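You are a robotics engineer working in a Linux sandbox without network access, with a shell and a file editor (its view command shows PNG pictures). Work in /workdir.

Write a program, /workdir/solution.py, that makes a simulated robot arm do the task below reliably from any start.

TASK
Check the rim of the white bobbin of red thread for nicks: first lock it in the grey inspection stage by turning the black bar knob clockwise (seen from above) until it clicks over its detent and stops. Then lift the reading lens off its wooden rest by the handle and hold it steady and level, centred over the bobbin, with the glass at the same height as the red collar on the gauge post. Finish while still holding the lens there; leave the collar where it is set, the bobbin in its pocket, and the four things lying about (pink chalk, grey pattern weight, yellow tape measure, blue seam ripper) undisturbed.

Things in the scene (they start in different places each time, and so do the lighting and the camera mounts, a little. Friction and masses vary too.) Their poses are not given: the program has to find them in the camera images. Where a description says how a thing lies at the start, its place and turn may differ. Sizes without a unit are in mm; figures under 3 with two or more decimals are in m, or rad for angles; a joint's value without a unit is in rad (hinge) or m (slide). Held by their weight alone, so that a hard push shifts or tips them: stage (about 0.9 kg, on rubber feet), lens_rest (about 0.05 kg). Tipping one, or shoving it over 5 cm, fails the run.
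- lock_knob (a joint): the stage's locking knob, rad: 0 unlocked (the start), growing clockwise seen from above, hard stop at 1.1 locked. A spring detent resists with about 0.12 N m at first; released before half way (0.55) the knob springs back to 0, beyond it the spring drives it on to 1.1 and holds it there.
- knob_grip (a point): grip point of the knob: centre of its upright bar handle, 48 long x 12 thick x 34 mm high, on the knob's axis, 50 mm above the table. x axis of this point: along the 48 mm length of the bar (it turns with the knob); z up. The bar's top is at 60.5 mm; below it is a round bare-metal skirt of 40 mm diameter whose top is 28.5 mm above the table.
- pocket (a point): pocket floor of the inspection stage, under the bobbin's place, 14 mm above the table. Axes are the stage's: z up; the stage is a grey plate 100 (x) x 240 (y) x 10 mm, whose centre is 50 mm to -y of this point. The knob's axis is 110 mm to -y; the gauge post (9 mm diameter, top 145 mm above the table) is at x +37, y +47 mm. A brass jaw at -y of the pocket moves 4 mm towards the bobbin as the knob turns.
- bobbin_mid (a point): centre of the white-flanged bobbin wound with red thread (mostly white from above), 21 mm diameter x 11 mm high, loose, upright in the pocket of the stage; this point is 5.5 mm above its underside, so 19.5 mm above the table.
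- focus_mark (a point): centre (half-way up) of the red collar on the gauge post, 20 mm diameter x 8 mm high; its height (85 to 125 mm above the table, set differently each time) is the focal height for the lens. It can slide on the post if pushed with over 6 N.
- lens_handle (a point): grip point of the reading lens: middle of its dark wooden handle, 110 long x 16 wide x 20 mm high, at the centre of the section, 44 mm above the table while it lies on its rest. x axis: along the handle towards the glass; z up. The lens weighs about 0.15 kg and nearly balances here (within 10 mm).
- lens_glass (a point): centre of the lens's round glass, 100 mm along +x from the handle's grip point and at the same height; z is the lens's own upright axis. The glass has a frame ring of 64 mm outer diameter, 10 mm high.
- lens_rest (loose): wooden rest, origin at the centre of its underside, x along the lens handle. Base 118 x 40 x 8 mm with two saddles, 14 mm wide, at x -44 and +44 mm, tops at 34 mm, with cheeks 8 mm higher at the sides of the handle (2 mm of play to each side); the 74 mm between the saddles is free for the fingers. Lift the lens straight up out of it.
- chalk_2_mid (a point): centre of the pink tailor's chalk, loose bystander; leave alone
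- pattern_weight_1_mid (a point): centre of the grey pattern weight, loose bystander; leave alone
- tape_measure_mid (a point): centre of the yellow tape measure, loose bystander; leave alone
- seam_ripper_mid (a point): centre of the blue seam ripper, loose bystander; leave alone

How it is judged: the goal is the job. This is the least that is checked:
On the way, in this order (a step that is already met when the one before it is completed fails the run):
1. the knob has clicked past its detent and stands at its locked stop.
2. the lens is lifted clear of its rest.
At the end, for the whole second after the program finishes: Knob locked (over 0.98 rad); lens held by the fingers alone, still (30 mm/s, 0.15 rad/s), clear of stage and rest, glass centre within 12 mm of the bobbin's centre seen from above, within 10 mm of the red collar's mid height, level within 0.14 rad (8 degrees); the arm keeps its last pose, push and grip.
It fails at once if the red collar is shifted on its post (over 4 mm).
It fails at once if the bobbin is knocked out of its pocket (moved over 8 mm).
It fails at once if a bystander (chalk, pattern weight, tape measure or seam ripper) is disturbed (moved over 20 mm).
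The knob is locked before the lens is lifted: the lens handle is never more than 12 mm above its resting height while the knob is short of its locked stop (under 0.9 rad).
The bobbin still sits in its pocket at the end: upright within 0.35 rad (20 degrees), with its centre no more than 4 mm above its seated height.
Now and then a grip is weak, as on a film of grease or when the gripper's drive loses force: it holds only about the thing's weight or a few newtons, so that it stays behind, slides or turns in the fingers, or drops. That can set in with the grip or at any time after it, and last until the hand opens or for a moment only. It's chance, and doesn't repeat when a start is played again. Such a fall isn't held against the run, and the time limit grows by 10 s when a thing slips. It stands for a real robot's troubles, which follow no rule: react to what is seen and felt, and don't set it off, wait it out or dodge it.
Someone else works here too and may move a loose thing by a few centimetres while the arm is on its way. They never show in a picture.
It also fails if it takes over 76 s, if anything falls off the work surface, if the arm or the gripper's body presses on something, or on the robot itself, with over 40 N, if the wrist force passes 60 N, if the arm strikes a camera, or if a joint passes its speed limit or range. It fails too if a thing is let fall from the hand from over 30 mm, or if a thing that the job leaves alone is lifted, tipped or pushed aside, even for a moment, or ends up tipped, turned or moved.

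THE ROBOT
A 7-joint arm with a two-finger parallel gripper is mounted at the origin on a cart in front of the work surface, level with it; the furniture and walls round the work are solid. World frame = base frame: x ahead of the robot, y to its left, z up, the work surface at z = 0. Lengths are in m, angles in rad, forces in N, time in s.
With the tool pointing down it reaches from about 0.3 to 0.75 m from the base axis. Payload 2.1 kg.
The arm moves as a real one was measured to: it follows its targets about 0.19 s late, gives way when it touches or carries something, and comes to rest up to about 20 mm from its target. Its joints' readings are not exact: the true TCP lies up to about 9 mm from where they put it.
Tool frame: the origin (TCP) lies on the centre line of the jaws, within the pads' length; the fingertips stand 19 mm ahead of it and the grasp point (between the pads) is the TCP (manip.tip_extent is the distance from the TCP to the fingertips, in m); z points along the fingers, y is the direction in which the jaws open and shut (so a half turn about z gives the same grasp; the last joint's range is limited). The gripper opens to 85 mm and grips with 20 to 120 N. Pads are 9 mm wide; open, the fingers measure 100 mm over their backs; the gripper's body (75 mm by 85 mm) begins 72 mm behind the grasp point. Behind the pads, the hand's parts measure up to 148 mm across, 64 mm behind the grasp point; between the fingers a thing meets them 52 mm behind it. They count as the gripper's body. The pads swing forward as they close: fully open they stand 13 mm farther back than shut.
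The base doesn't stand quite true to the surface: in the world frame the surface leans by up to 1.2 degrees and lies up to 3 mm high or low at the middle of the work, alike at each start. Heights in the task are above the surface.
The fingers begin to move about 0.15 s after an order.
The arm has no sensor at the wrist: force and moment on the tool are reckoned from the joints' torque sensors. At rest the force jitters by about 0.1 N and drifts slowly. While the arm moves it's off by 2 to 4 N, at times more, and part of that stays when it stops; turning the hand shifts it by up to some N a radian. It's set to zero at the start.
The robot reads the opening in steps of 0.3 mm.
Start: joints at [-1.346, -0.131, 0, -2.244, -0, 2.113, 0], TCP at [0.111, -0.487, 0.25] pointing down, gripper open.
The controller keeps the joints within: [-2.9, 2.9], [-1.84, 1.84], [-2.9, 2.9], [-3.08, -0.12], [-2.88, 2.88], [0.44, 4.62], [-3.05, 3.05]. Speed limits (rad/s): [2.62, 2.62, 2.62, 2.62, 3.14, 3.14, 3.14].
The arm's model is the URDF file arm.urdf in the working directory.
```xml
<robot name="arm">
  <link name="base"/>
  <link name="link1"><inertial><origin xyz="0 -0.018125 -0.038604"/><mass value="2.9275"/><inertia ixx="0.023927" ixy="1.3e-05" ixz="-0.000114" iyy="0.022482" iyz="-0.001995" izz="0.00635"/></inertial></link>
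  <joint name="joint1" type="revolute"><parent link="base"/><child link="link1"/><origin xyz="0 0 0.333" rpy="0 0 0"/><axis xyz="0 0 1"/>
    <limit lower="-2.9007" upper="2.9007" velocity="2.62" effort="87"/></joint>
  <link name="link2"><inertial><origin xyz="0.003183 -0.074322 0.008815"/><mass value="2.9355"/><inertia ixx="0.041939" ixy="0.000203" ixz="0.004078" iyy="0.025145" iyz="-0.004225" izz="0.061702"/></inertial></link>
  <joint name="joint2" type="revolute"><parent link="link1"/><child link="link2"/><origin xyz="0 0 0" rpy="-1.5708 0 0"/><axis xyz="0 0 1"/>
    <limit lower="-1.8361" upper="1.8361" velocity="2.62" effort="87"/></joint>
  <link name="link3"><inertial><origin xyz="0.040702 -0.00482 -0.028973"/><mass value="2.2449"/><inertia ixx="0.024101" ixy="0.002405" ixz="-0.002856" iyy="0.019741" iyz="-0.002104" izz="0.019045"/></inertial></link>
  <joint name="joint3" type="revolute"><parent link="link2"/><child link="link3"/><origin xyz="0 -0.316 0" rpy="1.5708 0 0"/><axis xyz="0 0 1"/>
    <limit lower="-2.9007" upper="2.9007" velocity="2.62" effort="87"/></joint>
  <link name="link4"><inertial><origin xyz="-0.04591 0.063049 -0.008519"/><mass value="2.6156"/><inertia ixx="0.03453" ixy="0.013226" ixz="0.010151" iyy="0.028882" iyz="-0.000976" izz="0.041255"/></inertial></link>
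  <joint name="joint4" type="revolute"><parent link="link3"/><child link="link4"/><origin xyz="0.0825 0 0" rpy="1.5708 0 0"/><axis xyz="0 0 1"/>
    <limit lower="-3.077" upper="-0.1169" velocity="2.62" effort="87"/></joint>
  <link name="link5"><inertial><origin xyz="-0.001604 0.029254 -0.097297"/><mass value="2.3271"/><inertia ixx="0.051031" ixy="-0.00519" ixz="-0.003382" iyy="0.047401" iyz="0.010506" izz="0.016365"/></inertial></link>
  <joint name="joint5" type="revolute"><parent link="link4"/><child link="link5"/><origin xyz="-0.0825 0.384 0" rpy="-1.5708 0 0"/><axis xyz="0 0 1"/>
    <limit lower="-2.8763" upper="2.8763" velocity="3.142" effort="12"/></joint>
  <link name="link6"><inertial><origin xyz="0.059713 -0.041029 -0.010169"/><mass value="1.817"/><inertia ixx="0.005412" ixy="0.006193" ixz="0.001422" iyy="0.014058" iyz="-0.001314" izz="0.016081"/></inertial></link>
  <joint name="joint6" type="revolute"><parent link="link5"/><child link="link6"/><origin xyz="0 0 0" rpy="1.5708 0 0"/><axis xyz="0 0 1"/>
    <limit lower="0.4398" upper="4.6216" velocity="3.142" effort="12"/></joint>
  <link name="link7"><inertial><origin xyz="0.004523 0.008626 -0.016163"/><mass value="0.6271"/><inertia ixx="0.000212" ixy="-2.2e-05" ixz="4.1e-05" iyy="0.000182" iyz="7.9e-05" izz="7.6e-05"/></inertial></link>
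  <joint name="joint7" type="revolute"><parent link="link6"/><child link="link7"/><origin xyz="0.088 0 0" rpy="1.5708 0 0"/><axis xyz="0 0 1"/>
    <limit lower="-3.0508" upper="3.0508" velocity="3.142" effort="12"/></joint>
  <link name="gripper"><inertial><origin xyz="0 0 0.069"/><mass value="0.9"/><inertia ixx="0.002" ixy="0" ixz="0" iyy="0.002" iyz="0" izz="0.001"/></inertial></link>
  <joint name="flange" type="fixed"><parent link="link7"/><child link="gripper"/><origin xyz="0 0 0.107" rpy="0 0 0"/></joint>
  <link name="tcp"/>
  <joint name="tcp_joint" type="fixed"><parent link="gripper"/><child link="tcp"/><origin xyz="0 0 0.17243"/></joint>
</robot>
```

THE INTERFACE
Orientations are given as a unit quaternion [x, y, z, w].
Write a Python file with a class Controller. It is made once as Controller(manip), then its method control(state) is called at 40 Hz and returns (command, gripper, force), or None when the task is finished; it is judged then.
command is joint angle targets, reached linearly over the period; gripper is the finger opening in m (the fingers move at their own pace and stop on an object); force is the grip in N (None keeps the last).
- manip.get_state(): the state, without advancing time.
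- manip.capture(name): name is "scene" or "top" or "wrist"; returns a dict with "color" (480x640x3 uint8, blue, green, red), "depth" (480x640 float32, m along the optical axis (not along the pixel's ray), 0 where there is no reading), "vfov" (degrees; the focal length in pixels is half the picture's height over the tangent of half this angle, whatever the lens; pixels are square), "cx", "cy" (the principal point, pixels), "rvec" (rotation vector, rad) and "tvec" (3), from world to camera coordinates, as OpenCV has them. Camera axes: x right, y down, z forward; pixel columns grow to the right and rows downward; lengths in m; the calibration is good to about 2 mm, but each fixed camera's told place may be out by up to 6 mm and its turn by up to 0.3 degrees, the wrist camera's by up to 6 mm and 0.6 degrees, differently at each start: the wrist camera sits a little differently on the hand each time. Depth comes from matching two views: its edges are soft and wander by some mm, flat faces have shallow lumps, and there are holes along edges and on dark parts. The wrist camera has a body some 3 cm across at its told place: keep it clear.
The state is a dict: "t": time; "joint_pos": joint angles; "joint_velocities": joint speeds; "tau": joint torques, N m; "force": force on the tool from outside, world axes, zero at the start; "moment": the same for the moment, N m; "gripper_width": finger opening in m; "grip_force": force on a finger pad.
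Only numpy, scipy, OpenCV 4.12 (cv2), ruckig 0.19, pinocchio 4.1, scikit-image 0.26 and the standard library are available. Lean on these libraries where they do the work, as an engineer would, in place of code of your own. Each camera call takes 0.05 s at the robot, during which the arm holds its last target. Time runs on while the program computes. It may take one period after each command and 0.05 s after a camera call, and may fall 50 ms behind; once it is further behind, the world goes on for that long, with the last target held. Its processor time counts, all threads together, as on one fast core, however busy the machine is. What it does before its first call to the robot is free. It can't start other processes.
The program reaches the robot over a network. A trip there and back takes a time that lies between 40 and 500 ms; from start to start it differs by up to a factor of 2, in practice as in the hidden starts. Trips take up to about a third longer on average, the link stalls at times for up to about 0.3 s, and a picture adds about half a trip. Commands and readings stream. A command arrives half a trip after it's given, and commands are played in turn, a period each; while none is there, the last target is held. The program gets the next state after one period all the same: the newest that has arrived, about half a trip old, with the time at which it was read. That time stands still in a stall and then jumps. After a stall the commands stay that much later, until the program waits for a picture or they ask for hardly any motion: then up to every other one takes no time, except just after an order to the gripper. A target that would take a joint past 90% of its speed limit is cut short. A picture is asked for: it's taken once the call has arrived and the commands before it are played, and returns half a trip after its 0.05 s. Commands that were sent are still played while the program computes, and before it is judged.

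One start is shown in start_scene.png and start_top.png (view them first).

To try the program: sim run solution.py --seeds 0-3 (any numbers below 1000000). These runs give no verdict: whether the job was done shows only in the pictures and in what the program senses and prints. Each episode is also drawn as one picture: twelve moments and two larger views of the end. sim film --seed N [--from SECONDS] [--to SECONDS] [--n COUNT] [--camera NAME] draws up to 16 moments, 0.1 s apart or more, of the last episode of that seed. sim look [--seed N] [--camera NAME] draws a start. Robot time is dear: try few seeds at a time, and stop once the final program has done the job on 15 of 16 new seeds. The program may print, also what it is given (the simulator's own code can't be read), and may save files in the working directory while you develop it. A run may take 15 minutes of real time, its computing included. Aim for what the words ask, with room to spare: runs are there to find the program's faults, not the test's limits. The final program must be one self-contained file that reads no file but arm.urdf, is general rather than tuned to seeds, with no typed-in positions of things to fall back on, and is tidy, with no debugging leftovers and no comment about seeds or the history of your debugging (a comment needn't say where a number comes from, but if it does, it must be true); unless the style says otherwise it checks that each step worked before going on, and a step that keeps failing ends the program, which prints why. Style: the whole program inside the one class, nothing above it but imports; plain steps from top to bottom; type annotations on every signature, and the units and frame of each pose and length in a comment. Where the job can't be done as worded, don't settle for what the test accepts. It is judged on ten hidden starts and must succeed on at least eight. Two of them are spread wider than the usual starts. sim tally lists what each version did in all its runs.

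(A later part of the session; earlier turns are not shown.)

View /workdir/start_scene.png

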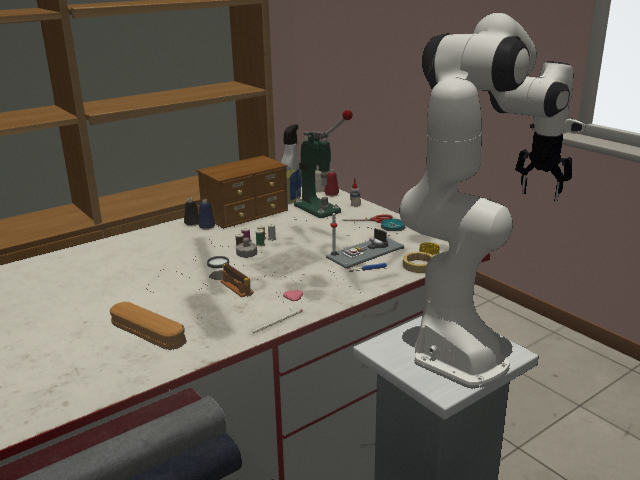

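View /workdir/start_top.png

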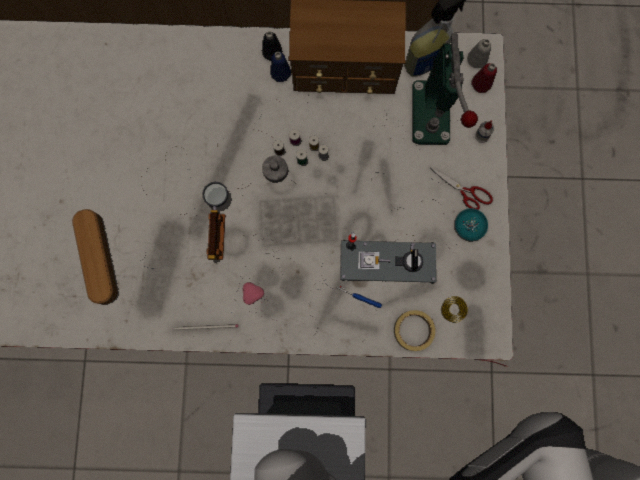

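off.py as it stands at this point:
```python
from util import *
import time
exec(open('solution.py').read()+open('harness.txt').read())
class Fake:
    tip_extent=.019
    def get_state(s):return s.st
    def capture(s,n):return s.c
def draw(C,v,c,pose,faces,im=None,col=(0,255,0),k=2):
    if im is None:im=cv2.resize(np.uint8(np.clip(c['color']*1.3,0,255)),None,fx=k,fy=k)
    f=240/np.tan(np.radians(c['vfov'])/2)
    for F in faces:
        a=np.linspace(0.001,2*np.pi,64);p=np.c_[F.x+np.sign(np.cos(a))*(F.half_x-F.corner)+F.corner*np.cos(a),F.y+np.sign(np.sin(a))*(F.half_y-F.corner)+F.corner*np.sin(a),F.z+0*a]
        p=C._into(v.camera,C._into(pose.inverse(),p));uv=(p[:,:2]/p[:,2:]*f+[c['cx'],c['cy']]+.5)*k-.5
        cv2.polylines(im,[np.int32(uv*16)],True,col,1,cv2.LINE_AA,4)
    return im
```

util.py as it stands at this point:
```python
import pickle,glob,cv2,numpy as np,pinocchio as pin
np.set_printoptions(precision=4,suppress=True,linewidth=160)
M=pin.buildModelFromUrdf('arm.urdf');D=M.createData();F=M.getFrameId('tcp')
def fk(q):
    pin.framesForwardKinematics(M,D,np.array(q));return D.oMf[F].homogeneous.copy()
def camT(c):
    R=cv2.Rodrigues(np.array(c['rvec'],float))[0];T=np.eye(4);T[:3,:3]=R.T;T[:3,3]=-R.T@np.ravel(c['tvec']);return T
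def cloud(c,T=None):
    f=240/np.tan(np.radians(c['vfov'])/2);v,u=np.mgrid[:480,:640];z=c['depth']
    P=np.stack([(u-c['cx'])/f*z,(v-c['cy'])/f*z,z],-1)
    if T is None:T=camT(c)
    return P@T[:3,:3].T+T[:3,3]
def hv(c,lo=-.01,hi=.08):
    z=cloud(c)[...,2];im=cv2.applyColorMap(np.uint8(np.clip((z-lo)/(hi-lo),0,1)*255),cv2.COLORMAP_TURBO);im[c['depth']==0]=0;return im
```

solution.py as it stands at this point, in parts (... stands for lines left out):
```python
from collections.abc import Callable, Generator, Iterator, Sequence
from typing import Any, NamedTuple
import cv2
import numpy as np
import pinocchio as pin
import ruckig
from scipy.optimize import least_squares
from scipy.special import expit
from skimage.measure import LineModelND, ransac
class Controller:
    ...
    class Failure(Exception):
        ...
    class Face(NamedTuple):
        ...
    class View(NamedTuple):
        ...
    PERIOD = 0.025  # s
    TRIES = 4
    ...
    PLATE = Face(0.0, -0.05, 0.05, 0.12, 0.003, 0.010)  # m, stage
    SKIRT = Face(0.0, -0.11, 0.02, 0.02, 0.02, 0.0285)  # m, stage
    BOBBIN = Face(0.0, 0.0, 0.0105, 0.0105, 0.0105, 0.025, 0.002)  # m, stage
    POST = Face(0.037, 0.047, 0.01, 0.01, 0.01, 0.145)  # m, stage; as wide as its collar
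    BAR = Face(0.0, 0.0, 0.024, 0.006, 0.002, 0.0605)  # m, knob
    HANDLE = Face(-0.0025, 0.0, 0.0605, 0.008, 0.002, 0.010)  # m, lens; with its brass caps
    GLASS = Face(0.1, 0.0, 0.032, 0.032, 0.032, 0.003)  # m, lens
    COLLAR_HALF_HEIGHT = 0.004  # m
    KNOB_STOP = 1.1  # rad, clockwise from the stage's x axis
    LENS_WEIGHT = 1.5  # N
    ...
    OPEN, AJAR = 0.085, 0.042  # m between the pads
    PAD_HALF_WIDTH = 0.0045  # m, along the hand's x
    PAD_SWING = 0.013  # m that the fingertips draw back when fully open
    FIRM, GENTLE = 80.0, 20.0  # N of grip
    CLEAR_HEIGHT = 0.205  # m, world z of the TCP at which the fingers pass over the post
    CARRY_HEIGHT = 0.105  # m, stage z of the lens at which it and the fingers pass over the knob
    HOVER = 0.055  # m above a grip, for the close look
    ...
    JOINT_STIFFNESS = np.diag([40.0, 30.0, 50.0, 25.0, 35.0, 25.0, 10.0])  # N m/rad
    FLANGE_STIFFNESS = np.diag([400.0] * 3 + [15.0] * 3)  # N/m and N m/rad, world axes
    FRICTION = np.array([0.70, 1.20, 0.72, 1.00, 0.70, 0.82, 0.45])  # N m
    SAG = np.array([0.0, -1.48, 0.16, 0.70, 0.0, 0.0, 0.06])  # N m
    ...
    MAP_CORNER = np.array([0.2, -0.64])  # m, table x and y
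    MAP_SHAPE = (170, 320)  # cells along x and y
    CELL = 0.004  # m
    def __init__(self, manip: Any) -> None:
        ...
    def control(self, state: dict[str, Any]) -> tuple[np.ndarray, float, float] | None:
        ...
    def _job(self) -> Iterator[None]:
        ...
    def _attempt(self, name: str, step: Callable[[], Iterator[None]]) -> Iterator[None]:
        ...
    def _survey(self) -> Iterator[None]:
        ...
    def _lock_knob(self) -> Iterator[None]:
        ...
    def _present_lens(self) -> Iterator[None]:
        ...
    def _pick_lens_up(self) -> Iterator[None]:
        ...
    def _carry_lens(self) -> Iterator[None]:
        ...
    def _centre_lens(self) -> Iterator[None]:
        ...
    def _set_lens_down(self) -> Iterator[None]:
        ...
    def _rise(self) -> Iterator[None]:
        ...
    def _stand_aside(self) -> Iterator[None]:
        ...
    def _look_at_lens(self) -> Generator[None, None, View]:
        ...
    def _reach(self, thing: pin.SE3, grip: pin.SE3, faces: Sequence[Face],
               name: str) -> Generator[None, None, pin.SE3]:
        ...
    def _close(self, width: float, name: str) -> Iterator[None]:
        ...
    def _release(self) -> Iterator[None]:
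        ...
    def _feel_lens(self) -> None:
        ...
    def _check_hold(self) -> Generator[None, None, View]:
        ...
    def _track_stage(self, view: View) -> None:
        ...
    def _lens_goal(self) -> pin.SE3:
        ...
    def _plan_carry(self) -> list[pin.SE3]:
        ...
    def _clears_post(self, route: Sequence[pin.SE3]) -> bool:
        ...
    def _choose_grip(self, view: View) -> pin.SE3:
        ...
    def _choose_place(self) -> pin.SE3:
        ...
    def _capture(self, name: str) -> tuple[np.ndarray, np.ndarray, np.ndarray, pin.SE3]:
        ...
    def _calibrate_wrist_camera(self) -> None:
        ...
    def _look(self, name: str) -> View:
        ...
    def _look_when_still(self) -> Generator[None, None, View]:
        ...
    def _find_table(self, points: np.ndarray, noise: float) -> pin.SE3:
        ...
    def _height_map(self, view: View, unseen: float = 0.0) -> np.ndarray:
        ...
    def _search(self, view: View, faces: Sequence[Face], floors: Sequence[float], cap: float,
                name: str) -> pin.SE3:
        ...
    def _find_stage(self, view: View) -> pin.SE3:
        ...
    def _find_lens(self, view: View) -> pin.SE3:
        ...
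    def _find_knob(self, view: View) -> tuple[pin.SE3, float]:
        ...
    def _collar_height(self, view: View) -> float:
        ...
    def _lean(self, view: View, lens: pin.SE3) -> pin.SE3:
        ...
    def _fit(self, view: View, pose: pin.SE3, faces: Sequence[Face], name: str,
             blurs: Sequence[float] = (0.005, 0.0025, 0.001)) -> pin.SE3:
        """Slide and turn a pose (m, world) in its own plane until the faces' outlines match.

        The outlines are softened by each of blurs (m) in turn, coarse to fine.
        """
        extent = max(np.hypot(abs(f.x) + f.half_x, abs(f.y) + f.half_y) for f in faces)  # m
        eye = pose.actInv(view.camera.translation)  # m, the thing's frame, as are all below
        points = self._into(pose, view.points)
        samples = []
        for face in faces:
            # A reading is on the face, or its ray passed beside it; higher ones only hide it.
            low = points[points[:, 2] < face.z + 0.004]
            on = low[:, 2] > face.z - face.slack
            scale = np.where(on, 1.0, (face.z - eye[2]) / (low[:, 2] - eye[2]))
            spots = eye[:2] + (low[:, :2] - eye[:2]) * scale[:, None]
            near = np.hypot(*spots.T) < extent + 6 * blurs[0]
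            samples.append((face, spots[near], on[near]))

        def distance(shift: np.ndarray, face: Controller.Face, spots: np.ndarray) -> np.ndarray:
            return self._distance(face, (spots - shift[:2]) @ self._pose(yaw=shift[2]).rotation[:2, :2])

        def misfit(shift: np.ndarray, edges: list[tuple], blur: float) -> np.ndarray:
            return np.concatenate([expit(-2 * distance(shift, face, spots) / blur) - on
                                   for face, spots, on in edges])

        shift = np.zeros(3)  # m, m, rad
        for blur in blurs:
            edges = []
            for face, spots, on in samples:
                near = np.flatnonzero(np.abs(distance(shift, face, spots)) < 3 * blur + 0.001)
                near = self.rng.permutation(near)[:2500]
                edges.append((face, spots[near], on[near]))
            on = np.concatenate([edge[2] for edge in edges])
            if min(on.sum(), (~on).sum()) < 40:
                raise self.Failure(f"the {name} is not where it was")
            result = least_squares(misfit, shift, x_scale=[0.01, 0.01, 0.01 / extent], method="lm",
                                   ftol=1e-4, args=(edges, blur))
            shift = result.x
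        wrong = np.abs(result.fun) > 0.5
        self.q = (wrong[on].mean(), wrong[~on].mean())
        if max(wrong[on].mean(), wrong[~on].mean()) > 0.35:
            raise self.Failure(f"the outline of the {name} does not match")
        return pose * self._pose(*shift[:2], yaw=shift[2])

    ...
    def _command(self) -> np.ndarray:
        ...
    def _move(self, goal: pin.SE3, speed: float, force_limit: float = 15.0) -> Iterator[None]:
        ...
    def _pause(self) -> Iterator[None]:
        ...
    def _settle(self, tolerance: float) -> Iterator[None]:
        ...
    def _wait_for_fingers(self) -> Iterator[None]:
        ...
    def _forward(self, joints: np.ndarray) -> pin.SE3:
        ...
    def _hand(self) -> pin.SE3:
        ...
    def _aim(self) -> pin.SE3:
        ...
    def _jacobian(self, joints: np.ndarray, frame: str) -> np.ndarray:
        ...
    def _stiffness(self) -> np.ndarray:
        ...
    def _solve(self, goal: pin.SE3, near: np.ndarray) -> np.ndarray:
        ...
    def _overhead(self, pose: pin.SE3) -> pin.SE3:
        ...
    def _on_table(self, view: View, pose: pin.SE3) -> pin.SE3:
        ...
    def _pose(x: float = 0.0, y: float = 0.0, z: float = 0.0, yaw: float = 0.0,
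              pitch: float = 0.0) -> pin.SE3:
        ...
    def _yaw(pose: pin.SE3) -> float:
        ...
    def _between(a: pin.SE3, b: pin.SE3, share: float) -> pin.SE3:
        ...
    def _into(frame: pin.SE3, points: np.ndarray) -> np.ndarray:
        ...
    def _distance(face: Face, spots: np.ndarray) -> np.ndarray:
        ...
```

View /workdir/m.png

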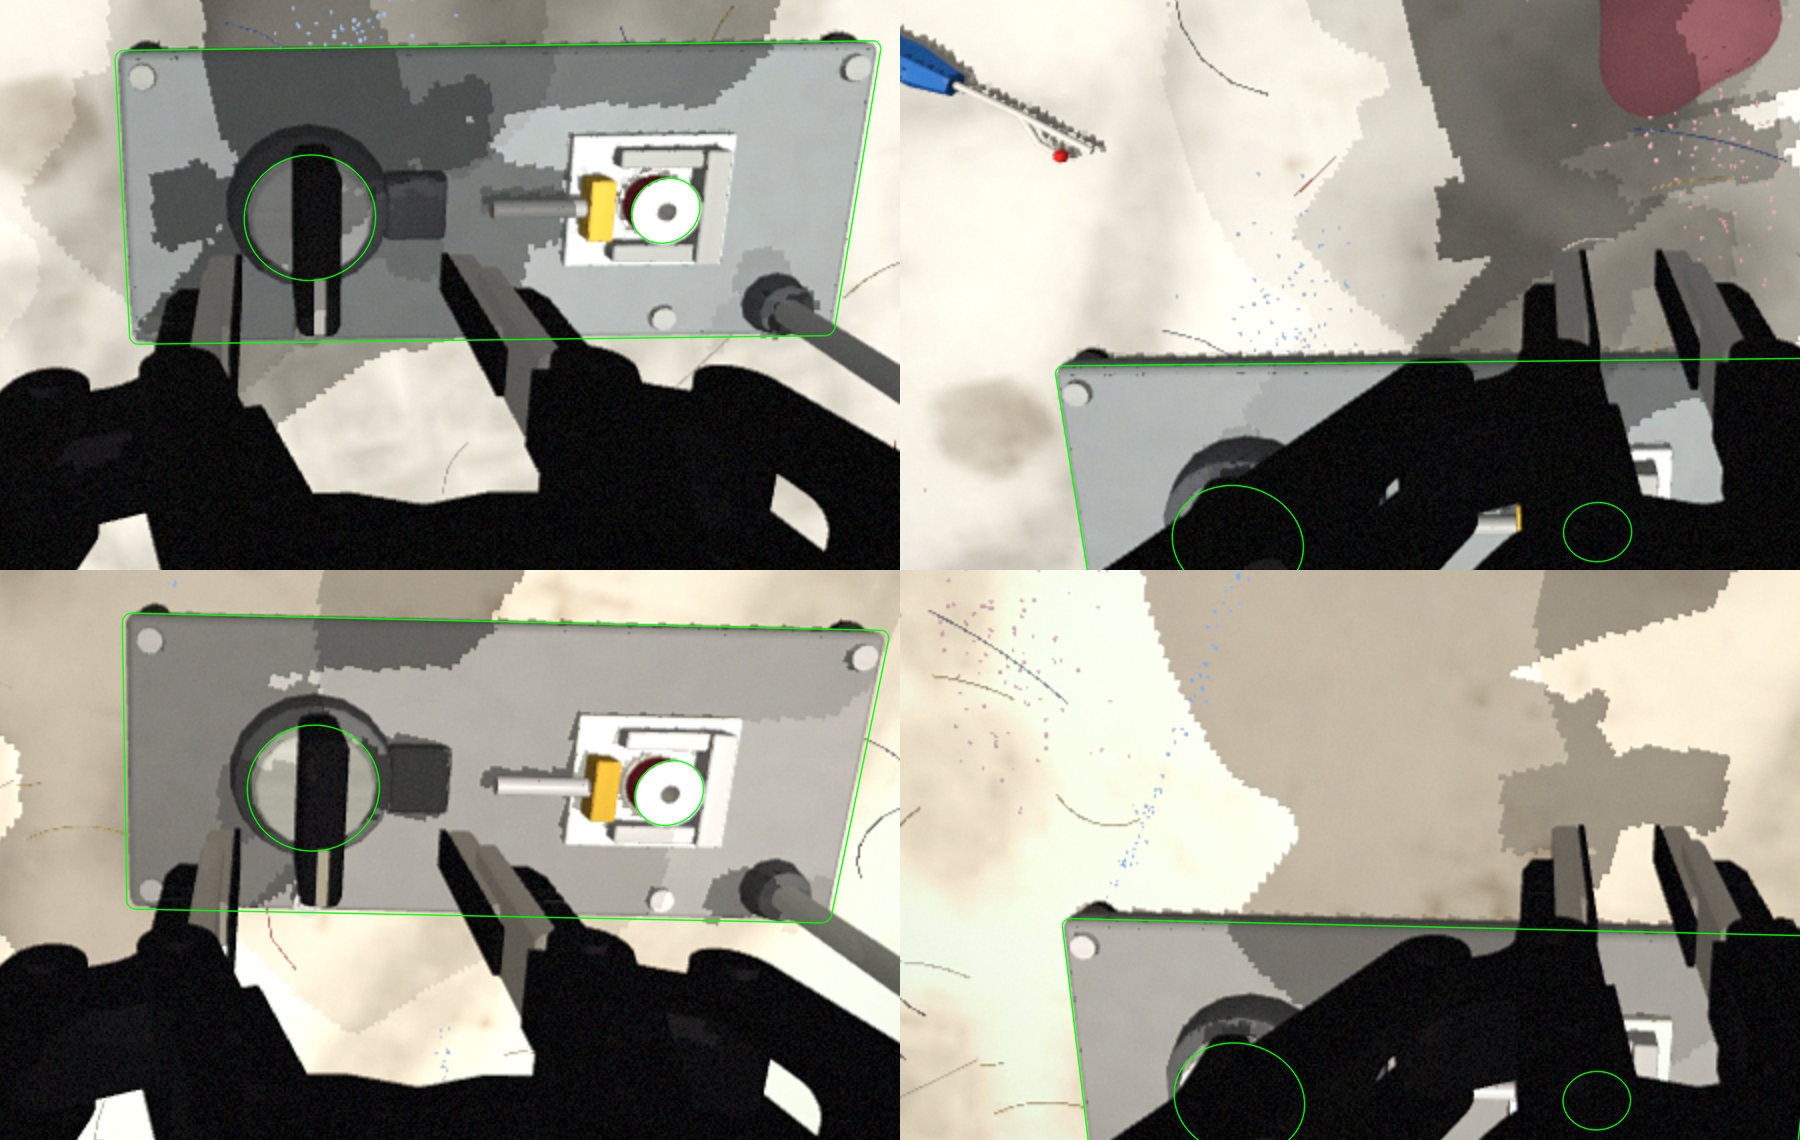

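```bash
cd /workdir; python - <<'E'
s=open('solution.py').read()
s=s.replace('''            return np.concatenate([expit(-2 * distance(shift, face, spots) / blur) - on
                                   for face, spots, on in edges])
''','''            stay = shift / [0.01, 0.01, 0.2]  # holds still whatever the outline leaves free
            return np.concatenate([stay] + [expit(-2 * distance(shift, face, spots) / blur) - on
                                            for face, spots, on in edges])
''').replace("np.abs(result.fun) > 0.5","np.abs(result.fun[3:]) > 0.5")
open('solution.py','w').write(s)
E
cat solution.py harness.txt > dev.py; sim run dev.py --seeds 0-1; tail -n 100 data/r_*.txt
```

```text
seed 0: ran (36.42 s, 3.42 s of it while the program computed)
  peaks (forces smoothed over 0.04 s; joint_speed as a share of its limit): {'wrist_N': 4.03, 'joint_speed': 0.73}
  printed:
    Done: the knob is locked and the lens is held over the bobbin.
    END t=34.2 2145812263 focus [ 0.4 -0.5 89.7] miss [ 0.2 -0.5  1.5] held [-4.6 -0.5  1. ] [ 0.  -0.1 -0.2] knob 1.090 grip 78
seed 1: ran (36.38 s, 3.27 s of it while the program computed)
  peaks (forces smoothed over 0.04 s; joint_speed as a share of its limit): {'wrist_N': 5.31, 'joint_speed': 0.4}
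  printed:
    Done: the knob is locked and the lens is held over the bobbin.
    END t=34.0 2145805724 focus [  0.1  -0.1 109. ] miss [-1.4  0.4  0.8] held [-6.  -0.4  0.2] [-0.   0.3 -0.3] knob 1.103 grip 78
seed 0 drawn, picture: /workdir/pics/film_7_0.png
seed 1 drawn, picture: /workdir/pics/film_7_1.png
2 run
==> data/r_2145805724.txt <==
0.00 mount [-2.5  5.3 -1.5]
0.00 search stage [570.  -10.   -0.1] [ 0.2 -0.3 18. ] 0.83 cpu 0.36
0.00 search lens [546.  366.    1.8] [ 0.3 -0.3 -0. ] 0.69 cpu 0.90
4.20   pause [ 1.9  1.5 -2. ] [0.1 0.1 0.1] [-0.5 -6.6 -2.8 -4.3 -0.  -1.1 -2. ] [ 1.  1.  0.  1. -0. -1. -1.] F [ 0.1  7.3 -1.6]
4.20 search stage [585.7 -25.9   4.7] [-1.2 -1.4 18. ] 0.83 cpu 0.39
4.20 fit stage [585.1 -24.5   4.7] [-1.2 -1.4 17.7] d [-0.2  1.5  0. ] [ 0.   0.  -0.3] q [ 1.5 21.8]
4.20 fit knob [ 617.6 -128.5    6.9] [-1.2 -1.4 17.5] d [-0.5  1.1  0. ] [ 0.   0.  -0.3] q [ 2.6 10.9]
4.20 knob 0.003
6.45   pause [-1.6 -2.8 -3. ] [ 0.  -0.  -0.1] [ 8.4 -4.6 -3.   1.7 -0.  -6.6  3.8] [-1.   1.   0.   0.5 -1.   1.  -1. ] F [-1.3  6.4 -0. ]
6.45 fit knob [ 615.3 -129.8    6.8] [-1.2 -1.4 17.6] d [-2.6 -0.5  0. ] [ 0.  -0.   0.1] q [ 0.  21.6]
8.41   pause [-2.2 -0.3 -3.2] [0.1 0.1 0. ] [ 5.4 -3.4 -3.   3.9  0.6 -4.5  2.3] [-1.   1.   0.  -1.  -1.   1.   0.2] F [1.3 5.6 2.1]
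8.85   pause [ 0.2 -0.4 -0.8] [0.1 0.  0. ] [ 2.5 -2.9 -2.  -2.8  0.6  1.1  0.7] [ 1.  -1.  -1.   1.   0.6 -1.   1. ] F [0.8 5.8 1.6]
8.85 fit knob [ 614.1 -128.6    6.8] [-1.2 -1.4 17.4] d [-0.8  1.4  0. ] [ 0.   0.  -0.2] q [ 0.  17.7]
9.65   pause [ 1.2 -1.1 -0.9] [0. 0. 0.] [ 2.2 -6.1 -1.6 -7.9  0.5  2.8  0.9] [ 1.  -1.   0.  -1.  -0.1  1.   1. ] F [0.9 5.4 1.8]
10.05   pause [ 0.7 -0.8 -0.6] [0. 0. 0.] [ 1.2 -3.8 -0.7 -4.6  0.5  1.3  0.7] [ 1.  -1.  -1.  -1.   0.5  1.   0.9] F [0.9 5.5 1.8]
10.05 fit knob [ 614.2 -128.7    6.8] [-1.2 -1.4 18.2] d [ 0.1 -0.1 -0. ] [ 0.  -0.   0.8] q [ 0. 17.]
10.97 fingers 0.008512 79.93355278457784 [1.6 4.6 1.3]
13.22   pause [-0.4  1.5  0.1] [ 0.   0.  -0.1] [-1.3 -1.  -0.9 -2.2 -0.   1.7 -3.4] [ 0.   0.4  0.   0.7  0.  -0.3  1. ] F [1.3 4.  1.5]
13.97 fingers 0.041952 0.0 [0.9 2.6 1.1]
15.14   pause [1.  1.8 5.6] [ 0.  -0.1 -0.2] [-1.1  5.9 -0.9 -6.7  1.  10.3 -5.7] [ 0.2 -1.   0.   1.   1.  -1.  -0.2] F [1.1 2.6 0.1]
15.14 fit stage [582.8 -25.5   3. ] [-1.3 -1.1 17.8] d [-2.6 -0.2  0. ] [ 0.  -0.   0.1] q [ 0.8 25.2]
15.14 fit knob [ 615.6 -129.4    5.5] [  0.3  -1.7 -45.4] d [-1.1  0.  -0. ] [-0.  -0.   0.6] q [ 0.  13.3]
15.14 knob 1.103
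15.14 fit bobbin [582.8 -25.6   3. ] [-1.3 -1.1 17.8] d [ 0.1 -0.1  0. ] [ 0.  0. -0.] q [12.1 10. ]
18.73   pause [-1.8  2.4 -0.3] [-0.  -0.1  0.1] [-6.3  1.5  2.2  3.3 -0.4 -2.3 -2.3] [ 1.  1.  0.  1.  1. -1. -1.] F [1.  3.4 0.3]
18.73 search lens [557.7 358.    5.2] [ 0.1 -1.9 -6. ] 0.75 cpu 0.92
18.73 fit lens [554.4 355.8  47.9] [ 0.  -2.  -4.6] d [-1.6 -2.5 -0. ] [ 0.  -0.   1.4] q [ 3.8 15.4]
18.73 fit lens [554.3 355.8  48.1] [ 0.  -2.  -4.6] d [-0.1  0.   0. ] [ 0.  0. -0.] q [ 3.6 14.8]
21.54   pause [ 2.6  2.9 -2.8] [-0.  -0.3  0.1] [ -4.1 -12.9   2.2 -12.3   4.   -4.2  -3. ] [ 1.  -0.1  0.  -1.  -1.   1.   1. ] F [ 2.1  3.8 -0.1]
21.54 fit lens handle [551.5 357.   48. ] [ 0.  -2.  -4.4] d [-2.9  0.9 -0. ] [ 0.  -0.   0.2] q [1.2 7.2]
23.45   pause [-1.3 -0.7 -2.1] [-0.1 -0.1  0.1] [-3.1 -0.1  2.3  6.5  3.4 -6.8 -2.5] [ 0.4  1.   0.  -0.7 -1.   1.   1. ] F [2.  5.9 1.8]
23.93   pause [0.2 0.2 0.2] [-0.1 -0.1  0.1] [-3.1 -0.1  2.2 -0.7  3.4  0.3 -2.2] [-1.  -0.1  1.   1.   1.  -1.  -1. ] F [2.1 5.4 0.9]
23.93 fit lens handle [549.7 357.4  47.9] [ 0.  -2.  -4.4] d [-1.9  0.3 -0. ] [ 0. -0.  0.] q [1.5 7.6]
24.86 fingers 0.013072 78.45690098567502 [ 2.2  5.4 -0.2]
26.16   pause [1.4 0.5 3. ] [-0.1 -0.2  0.1] [-2.6  1.6  2.3 -5.9  3.7  6.6 -1.7] [ 0.6 -1.   0.   1.   1.  -1.  -1. ] F [ 2.5  5.2 -2.7]
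26.16 fit handle in the fingers [550.7 357.  104.1] [-0.1 -2.  -4.7] d [-2.  -0.5  0. ] [ 0.   0.  -0.4] q [5.8 9.6]
26.16 held [-6.  -0.5  0.1] [-0.   0.2 -0.4] 0.013072 78.38180225087854
28.17   pause [-0.3 -2.3  2.4] [-0.  -0.1 -0.1] [1.6 8.  2.1 3.9 0.4 2.3 1.2] [-1. -1.  0. -1. -1.  1. -1.] F [ 2.6  6.2 -1.8]
28.17 fit handle in the fingers [484.5 189.7 105.8] [-0.8 -1.5  6.5] d [0.2 0.1 0. ] [-0.   0.   0.1] q [5.3 9.4]
28.17 held [-5.8 -0.4  0.1] [-0.   0.4 -0.3] 0.013072 78.37990339929547
30.07   pause [-1.8 -1.6  3.5] [-0.1 -0.2 -0.1] [ 2.1 14.9  2.2  6.4  1.1  4.8  1.6] [-1. -1.  0. -1.  1.  1. -1.] F [ 1.   5.5 -2.3]
30.07 fit handle in the fingers [420.6  25.3 106.8] [-1.4 -1.4 17.7] d [-0.2  0.  -0. ] [-0.  0.  0.] q [5.9 8.1]
30.07 held [-6.  -0.4  0.2] [-0.   0.3 -0.3] 0.013072 78.34516097363121
31.82   pause [-2.8 -0.5  1.7] [ 0.  -0.  -0.2] [ 2.9  7.5  2.1  4.3 -1.4  3.6  3. ] [-1.  1.  0.  1.  1. -1. -1.] F [-1.7  6.1 -1.4]
31.82 fit handle in the fingers [ 476.9 -104.9  112.4] [-1.5 -0.6 34.9] d [ 0.1  0.1 -0. ] [-0.   0.   0.1] q [4.9 9. ]
31.82 held [-5.9 -0.4  0.2] [-0.   0.3 -0.2] 0.013072 78.34185157541508
31.82 fit stage [581.2 -22.8   5.9] [-1.  -1.4 17.7] d [-0.6  3.  -0. ] [ 0.   0.  -0.1] q [4.7 5.1]
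33.20   pause [-0.7  2.2  2.6] [-0.  -0.   0.1] [-4.4 10.9  2.1  6.5  0.1  4.1 -1.5] [ 1.  1.  0.  1.  1. -1.  1.] F [-1.7  5.2 -0.8]
33.67   pause [-0.6  1.2  1.3] [0. 0. 0.] [-3.1  5.6  2.1  3.2  0.   2.9 -0.6] [-1.   1.   1.   1.   0.1  1.  -1. ] F [-1.9  5.7 -1. ]
34.04   pause [-0.5  1.   1. ] [0. 0. 0.] [-3.   4.4  2.1  2.5 -0.   2.8 -0.6] [0. 0. 0. 0. 0. 0. 0.] F [-1.8  5.7 -1. ]
34.04 fit handle in the fingers [495.1 -78.4 114.1] [-1.3 -0.9 34.8] d [-0.1  0.   0. ] [-0.   0.  -0.1] q [6.3 8. ]
34.04 held [-6.  -0.4  0.2] [-0.   0.3 -0.3] 0.013072 78.33459815415154
34.04 fit stage [581.7 -22.2   5.9] [-1.  -1.4 17.7] d [0.6 0.4 0. ] [ 0.  0. -0.] q [6.  7.2]

==> data/r_2145812263.txt <==
0.00 mount [-3.2 -0.7 -1.3]
0.00 search stage [566.  302.    1.7] [  0.2  -0.4 -18. ] 0.80 cpu 0.33
0.00 search lens [ 586. -110.    1.] [ 0.1 -0.4  6. ] 0.74 cpu 0.91
4.91   pause [-0.2  2.4 -1.9] [0.2 0.2 0. ] [ 3.6 -6.8 -5.8 -5.2 -2.4 -1.2 -0.3] [ 1.   1.   0.   1.  -0.1 -1.  -1. ] F [-6.  -1.5 -1.4]
4.91 search stage [569.8 294.1   5.2] [ -0.1  -1.8 -18. ] 0.81 cpu 0.36
4.91 fit stage [570.6 294.1   5.2] [  0.   -1.8 -19.9] d [0.8 0.3 0. ] [ 0.   0.  -1.9] q [ 1.2 20.7]
4.91 fit knob [533.4 191.6   5.2] [ -0.   -1.8 -19.5] d [-0.2  0.9  0. ] [ 0.  0. -0.] q [ 0.2 13.4]
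4.91 knob -0.007
7.15   pause [ 0.2 -0.9  0.7] [-0.  -0.1  0.1] [ 6.5  2.7 -5.7  2.2  4.3 -0.2 -0.9] [-1. -1.  0. -1. -1.  1. -1.] F [-6.4  0.3 -1.5]
7.15 fit knob [530.1 192.    5.1] [ -0.   -1.8 -19.2] d [-3.2 -0.6  0. ] [ 0.  -0.   0.3] q [ 0.5 10.6]
9.09   pause [-2.5 -0.1 -2.5] [-0.1  0.1  0.1] [ 3.2 -2.  -5.7  5.2  3.7 -5.3 -2.9] [-0.1  1.   0.  -1.  -1.   1.   1. ] F [-5.7 -1.  -0. ]
9.54   pause [ 0.8 -0.1  0.3] [-0.1 -0.1  0.1] [ 1.2 -0.5 -0.6 -1.9  3.7  1.2 -1.3] [ 1. -1. -1.  1.  1. -1. -1.] F [-5.4 -1.3 -1.4]
9.54 fit knob [528.8 193.    5. ] [ -0.   -1.8 -19.4] d [-1.6  0.5  0. ] [ 0.   0.  -0.2] q [1.  8.7]
10.46 fingers 0.008512 79.57836969915661 [-6.  -2.3 -1.3]
12.73   pause [1.8 1.1 1. ] [ 0.  -0.1 -0.1] [ 3.3  0.7 -0.2 -2.4  3.4  2.7 -2. ] [ 1.  -1.   0.  -1.  -0.2  1.   1. ] F [-0.3  0.1  0. ]
13.48 fingers 0.041952 0.0 [-0.2  0.7 -1. ]
14.65   pause [0.7 1.2 5.3] [-0.  -0.3  0.1] [ 0.2  6.5 -0.2 -7.6  6.1 15.6 -2.4] [ 1. -1.  0.  1.  1. -1. -1.] F [-0.7 -0.5 -1.1]
14.65 fit stage [566.8 295.8   5.7] [  0.2  -1.1 -19.7] d [-4.2  0.4  0. ] [ 0.  -0.   0.1] q [ 3.1 21.9]
14.65 fit knob [529.6 193.    5.4] [  1.1  -0.4 -82.2] d [-0.7  0.   0. ] [ 0.   0.  -0.1] q [ 0.3 11.1]
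14.65 knob 1.090
14.65 fit bobbin [567.  295.2   5.7] [  0.2  -1.1 -19.7] d [ 0.4 -0.5  0. ] [ 0. -0.  0.] q [13.   9.4]
17.95   pause [-1.1 -2.4 -0.4] [ 0.2 -0.1 -0.2] [ 6.8  0.9 -1.7  2.3 -3.7 -1.4  3.7] [-1.  1.  0.  1.  1. -1. -1.] F [-8.2 -4.  -2.8]
17.95 search lens [ 585.7 -125.8    4.6] [-1.6 -1.3 12. ] 0.76 cpu 0.89
17.95 fit lens [ 584.8 -122.4   47.7] [-1.5 -1.6 10.2] d [ 0.8  2.4 -0. ] [ 0.   0.  -1.8] q [ 3.8 13.6]
17.95 fit lens [ 584.9 -122.3   47.7] [-1.5 -1.6 10.2] d [0.1 0.  0. ] [ 0.  0. -0.] q [ 4.2 13.3]
20.53   pause [ 2.3 -1.9 -6.1] [ 0.2  0.2 -0.1] [  3.7 -19.9  -1.7 -14.   -1.6  -2.5   1.5] [-1.  1.  0. -1. -1.  1. -1.] F [-5.6 -3.3 -0.7]
20.53 fit lens handle [ 583.1 -119.3   47.6] [-1.5 -1.5 10.3] d [-1.2  3.3  0. ] [-0.  -0.   0.2] q [3.2 4.4]
22.51   pause [-1.1  1.3 -1.6] [ 0.1  0.  -0. ] [ 0.8 -0.6 -1.7  3.9 -1.6 -3.1  0.4] [ 0.3  1.   0.  -0.7 -1.   1.   1. ] F [-6.4 -2.2 -0.2]
22.96   pause [ 0.2 -0.3  0.1] [ 0.  0. -0.] [ 0.8 -0.6 -0.4 -1.7 -0.6  1.5  0.4] [ 0.8 -0.6 -1.   1.  -1.  -1.   0.4] F [-6.6 -1.8 -0.7]
22.96 fit lens handle [ 581.9 -118.1   47.5] [-1.5 -1.5 10.4] d [-1.   1.4 -0. ] [-0.   0.   0.1] q [2.1 5. ]
23.76   pause [ 1.2 -1.  -0.2] [ 0.   0.  -0.1] [ 1.2 -3.8 -0.3 -6.3 -0.7  2.9  0.4] [ 1.  -1.   0.  -1.  -0.2  1.   0.1] F [-6.4 -2.8 -0.6]
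24.31   pause [ 0.7 -0.4 -0.5] [ 0.  0. -0.] [ 0.7 -2.9 -0.3 -3.5 -0.7  0.9  0.4] [ 1.  -1.  -0.3 -1.  -0.7  1.   0.4] F [-6.1 -3.1 -0.8]
24.31 fit lens handle [ 581.8 -118.    47.5] [-1.5 -1.5 10.5] d [-0.1  0.1  0. ] [-0.  0.  0.] q [2.3 4.6]
25.33 fingers 0.013376 78.18552905901015 [-6.3 -2.8 -2.3]
26.76   pause [ 0.7 -1.1  3. ] [-0. -0. -0.] [ 1.3  3.1 -0.3 -4.5  0.7  7.3  0.4] [ 0.8 -1.   0.   1.   1.  -1.  -1. ] F [-7.5 -4.9 -3.7]
26.76 fit handle in the fingers [ 581.9 -119.5  116.8] [-1.5 -1.8 10.3] d [-0.7 -0.4 -0. ] [ 0.   0.  -0.1] q [5.7 6.7]
26.76 held [-4.7 -0.4  1.2] [ 0.  -0.3 -0.1] 0.013376 78.22262077165078
28.68   pause [-0.2  3.1  1.2] [-0.  -0.1  0.1] [-7.2  3.8  1.3  2.1  0.5  0.7 -3.8] [ 1. -1.  0. -1. -1.  1.  1.] F [-5.3 -2.9 -2.7]
28.68 fit handle in the fingers [532.3  21.3 114.9] [-1.1 -1.6  5.9] d [ 0.  -0.1 -0. ] [ 0.   0.  -0.3] q [6.3 6.7]
28.68 held [-4.6 -0.5  1.2] [ 0.  -0.1 -0.3] 0.013376 78.19212248144709
30.58   pause [-1.1  3.2  1.1] [-0.  -0.1  0.2] [-8.5  3.3  1.7  1.6  0.9  0.4 -4.1] [ 1.  -1.   0.  -1.  -0.3  1.   1. ] F [-5.  -2.8 -2.3]
30.58 fit handle in the fingers [483.2 159.5 112. ] [-0.6 -1.5  2. ] d [ 0.1 -0.   0. ] [-0.   0.   0.1] q [7.9 6.3]
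30.58 held [-4.6 -0.6  1.2] [ 0.  -0.2 -0.3] 0.013376 78.19321582923976
32.35   pause [-1.9  0.3  2. ] [-0.1 -0.2  0.2] [-5.1  8.4  1.6  6.   3.9  0.5 -2.6] [ 1.  1.  0.  1.  1. -1.  1.] F [-5.7 -2.5 -1.9]
32.35 fit handle in the fingers [434.7 294.8 110.2] [-0.2 -1.3 -2.3] d [ 0. -0. -0.] [-0.   0.   0.1] q [6.9 7.3]
32.35 held [-4.5 -0.6  1.2] [ 0.  -0.1 -0.2] 0.013376 78.19378818751488
32.35 fit stage [566.6 298.7   8.5] [  0.4  -1.7 -19.6] d [-1.1  2.6 -0. ] [0.  0.  0.1] q [5.8 3.7]
33.77   pause [-0.1 -0.9  0.5] [-0.  -0.1  0. ] [-0.9  3.4  1.6  4.   2.1 -2.5 -0.5] [-1.  1.  0.  1. -1.  1. -1.] F [-5.9 -1.7 -2.5]
34.16   pause [ 0.4 -0.6  0.9] [ 0.  -0.2  0. ] [-0.9  3.4  1.6  3.   2.1 -2.5 -0.5] [0. 0. 0. 0. 0. 0. 0.] F [-6.2 -2.2 -2.3]
34.16 fit handle in the fingers [464.5 302.   95.9] [-0.1 -1.9 -2.4] d [-0.1  0.1 -0. ] [-0.  0. -0.] q [6.  7.4]
34.16 held [-4.6 -0.5  1. ] [ 0.  -0.1 -0.2] 0.013376 78.27968690986268
34.16 fit stage [566.9 298.6   8.1] [  0.4  -1.7 -19.8] d [ 0.3  0.1 -0. ] [ 0.   0.  -0.1] q [5.8 4.8]
```

View /workdir/pics/film_7_0.png

```bash
cd /workdir; cat > chk.py <<'E'
# independent check with the scene camera: overlay where glass and collar should be, anchored on the plate as that camera sees it
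from off import *
import sys
T=[]
for tag in sys.argv[1:]:
    log,pics,d=pickle.load(open(f'data/r_{tag}.pkl','rb'));m=Fake();m.st=pics[0][2];C=Controller(m)
    c=dict(pics[-2][1]);c['color']=np.uint8((c['color']*1.+pics[-4][1]['color'])/2);m.c=c;v=C._look('scene')
    S=C._on_table(v,pin.SE3(d['stage']));fo=d['focus']
    try:S=C._fit(v,S,[C.PLATE._replace(slack=.005)],'s',(.012,.006))
    except Exception as e:print(tag,e)
    im=draw(C,v,c,S,[C.PLATE,C.BOBBIN,C.POST._replace(z=fo[2]),C.GLASS._replace(x=fo[0],y=fo[1],z=fo[2])],k=5)
    p=v.camera.actInv(S.act(np.array([-.02,-.02,.06])));f=240/np.tan(np.radians(c['vfov'])/2);u,w=np.int32((p[:2]/p[2]*f+[c['cx'],c['cy']])*5)
    t=im[w-200:w+200,u-240:u+240].copy();cv2.putText(t,tag,(5,20),0,.6,(0,0,255),2);T.append(t)
while len(T)%4:T.append(T[0]*0)
cv2.imwrite('m.png',np.vstack([np.hstack(T[i:i+4]) for i in range(0,len(T),4)]))
E
python chk.py 2145812263 2145805724; python -c "
from util import *
for tag in ['2145812263','2145805724']:
  log=pickle.load(open(f'data/r_{tag}.pkl','rb'))[0]
  for st,q,b,w in log[::5]:
    if 23.9<st['t']<27.5:R=fk(q)[:3,:3];print('%.2f'%st['t'],R.T@st['force'],R.T@st['moment'],st['gripper_width'],round(st['grip_force'],1))
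"
```

View /workdir/m.png

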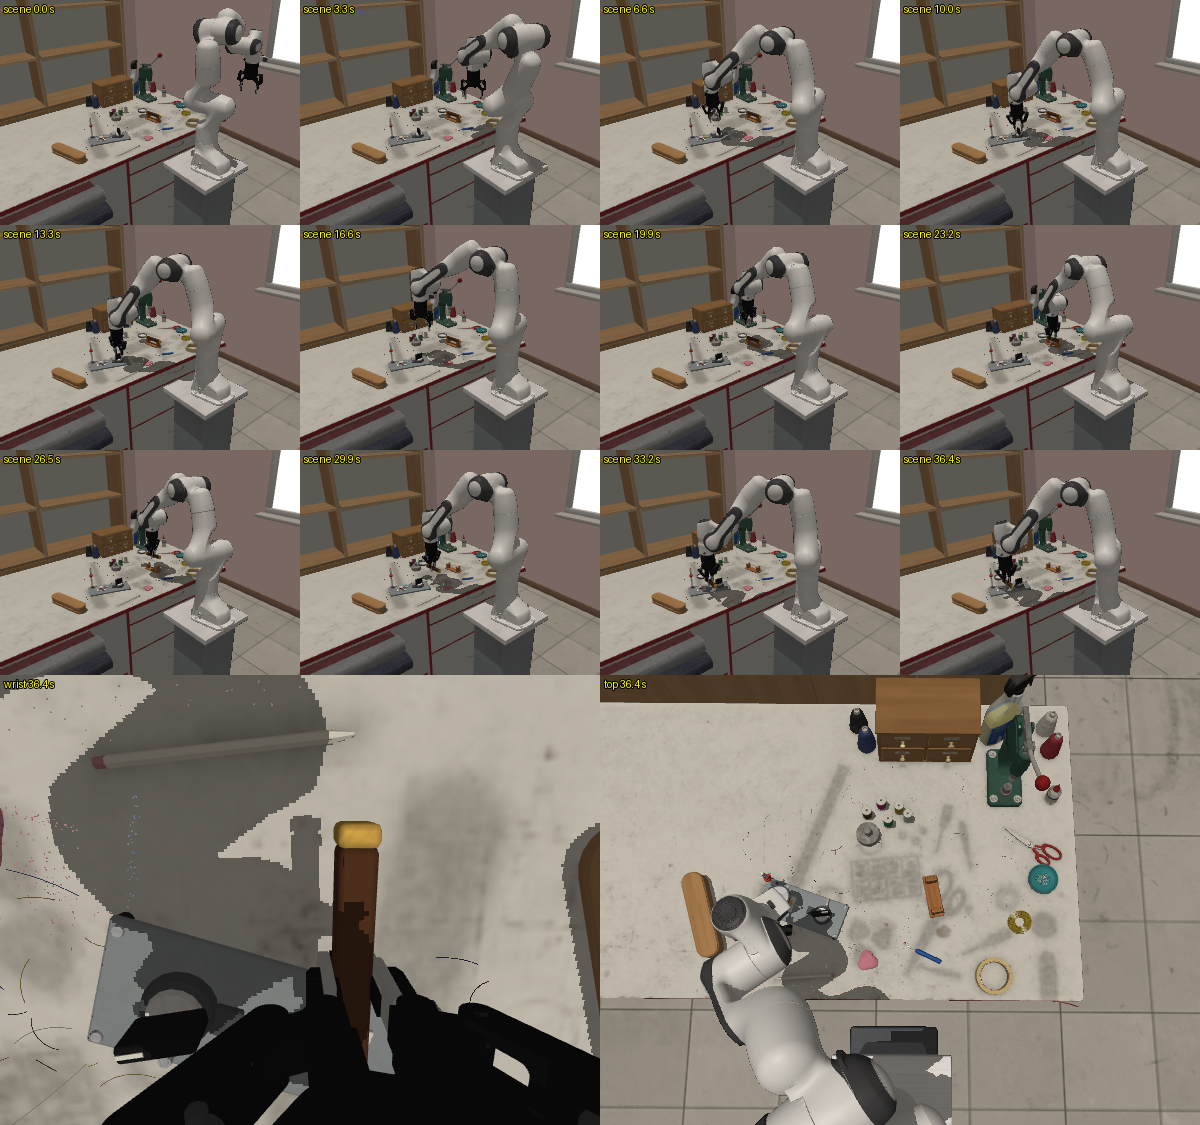

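```text
23.96 [-6.6684  1.4764  0.4873] [-0.2168 -1.2522 -0.316 ] 0.041952 0.0
24.06 [-6.7988  1.7935  0.7962] [-0.2562 -1.2456 -0.3073] 0.041952 0.0
24.06 [-6.7988  1.7935  0.7962] [-0.2562 -1.2456 -0.3073] 0.041952 0.0
24.66 [-6.4535  1.7808  0.6966] [-0.2926 -1.2018 -0.3143] 0.041952 0.0
24.78 [-6.7237  1.866   0.6343] [-0.273  -1.2112 -0.298 ] 0.041952 0.0
24.91 [-6.7152  1.864   0.6102] [-0.2797 -1.2188 -0.2992] 0.034960000000000005 0.0
25.03 [-7.1758  1.3728  0.9939] [-0.1405 -1.2857 -0.2904] 0.016112 0.4
25.16 [-6.6074  2.0096  1.9494] [-0.2737 -1.2151 -0.3011] 0.013376 78.2
25.28 [-6.825   1.8497  1.9928] [-0.2856 -1.2539 -0.3083] 0.013376 78.2
25.41 [-6.7075  1.5439  2.0839] [-0.2883 -1.2339 -0.2998] 0.013376 78.2
25.53 [-6.8121  1.5964  1.8726] [-0.2632 -1.2394 -0.3156] 0.013376 78.2
25.66 [-6.625   1.5767  2.8263] [-0.2504 -1.22   -0.3027] 0.013376 78.2
25.78 [-6.6862  1.5605  2.5711] [-0.2292 -1.2199 -0.3238] 0.013376 78.2
25.90 [-7.0716  1.67    3.4272] [-0.2941 -1.2744 -0.3162] 0.013376 78.2
26.03 [-6.5117  1.5493  1.4055] [-0.1645 -1.162  -0.306 ] 0.013376 78.2
26.16 [-6.6543  3.073   2.5295] [-0.4782 -1.2019 -0.2815] 0.013376 78.2
26.28 [-7.2969  2.1921  3.4644] [-0.4138 -1.3335 -0.3259] 0.013376 78.2
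26.41 [-8.4038  2.7098  2.9288] [-0.4798 -1.5103 -0.3853] 0.013376 78.2
26.53 [-8.1484  2.9139  2.5108] [-0.4775 -1.4716 -0.3738] 0.013376 78.2
26.66 [-8.2619  3.1023  3.2116] [-0.5584 -1.4989 -0.3758] 0.013376 78.2
26.92 [-8.3636  3.3988  3.3896] [-0.5862 -1.5154 -0.3784] 0.013376 78.2
27.13 [-8.3404  3.4581  3.3543] [-0.5804 -1.5093 -0.3688] 0.013376 78.2
27.25 [-8.1515  3.5342  3.5014] [-0.5843 -1.4953 -0.3617] 0.013376 78.2
27.38 [-7.9567  3.7926  2.8769] [-0.656  -1.4098 -0.3532] 0.013376 78.2
23.93 [ 1.7113 -5.502  -0.7969] [ 0.1732  0.0156 -0.4747] 0.041952 0.0
24.28 [ 1.5929 -5.5367 -0.7313] [ 0.1892  0.0114 -0.4813] 0.041952 0.0
24.40 [ 1.8228 -5.5585 -0.6151] [ 0.1903  0.0215 -0.495 ] 0.041344000000000006 0.0
24.53 [ 1.5457 -5.559  -0.6934] [ 0.1951  0.0164 -0.4833] 0.022192 0.0
24.65 [ 1.9363 -5.8983  1.0244] [ 0.2589  0.0461 -0.4749] 0.013072 78.2
24.78 [ 1.73   -5.8614  0.1558] [ 0.2103  0.0395 -0.4888] 0.013072 78.5
24.91 [ 1.725  -5.6269  0.461 ] [ 0.2055  0.0276 -0.4776] 0.013072 78.5
25.03 [ 1.7873 -5.686   0.3506] [ 0.2106  0.027  -0.4851] 0.013072 78.5
25.15 [ 1.6995 -5.5853  0.6535] [ 0.2067  0.0262 -0.4821] 0.013072 78.5
25.28 [ 1.9935 -5.9612  1.4893] [ 0.2029  0.0224 -0.5147] 0.013072 78.4
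25.41 [ 1.3867 -5.3851  2.4268] [ 0.1995 -0.0288 -0.4485] 0.013072 78.4
25.53 [ 1.744  -5.4429  2.8822] [ 0.2157 -0.0949 -0.4712] 0.013072 78.4
25.65 [ 1.7072 -5.2596  2.663 ] [ 0.2275 -0.1042 -0.461 ] 0.013072 78.4
25.78 [ 2.4852 -5.7974  1.3563] [ 0.2154 -0.0269 -0.5138] 0.013072 78.4
25.90 [ 1.2418 -6.1346  1.7547] [ 0.233  -0.1207 -0.5086] 0.013072 78.4
26.03 [ 2.0953 -5.423   1.8797] [ 0.2199 -0.0804 -0.4775] 0.013072 78.4
26.16 [ 2.0013 -5.3335  2.7391] [ 0.2098 -0.0889 -0.4643] 0.013072 78.4
26.52 [ 2.19   -5.5383  2.6144] [ 0.2189 -0.0827 -0.4933] 0.013072 78.4
26.64 [ 2.2932 -5.4744  2.4227] [ 0.2319 -0.0722 -0.4822] 0.013072 78.4
26.77 [ 2.426  -5.4599  1.6848] [ 0.2395 -0.0066 -0.4679] 0.013072 78.4
26.80 [ 2.5502 -5.406   1.5505] [ 0.2557  0.0015 -0.4542] 0.013072 78.4
27.02 [ 2.0702 -5.4181  3.1894] [ 0.2059 -0.1006 -0.5129] 0.013072 78.4
27.15 [ 2.8551 -4.9215  2.6646] [ 0.2967 -0.0479 -0.3881] 0.013072 78.4
27.27 [ 2.7788 -6.2107  3.1103] [ 0.3712 -0.0641 -0.4549] 0.013072 78.4
27.39 [ 2.1907 -6.9367  3.1312] [ 0.3369 -0.0675 -0.5515] 0.013072 78.4
```

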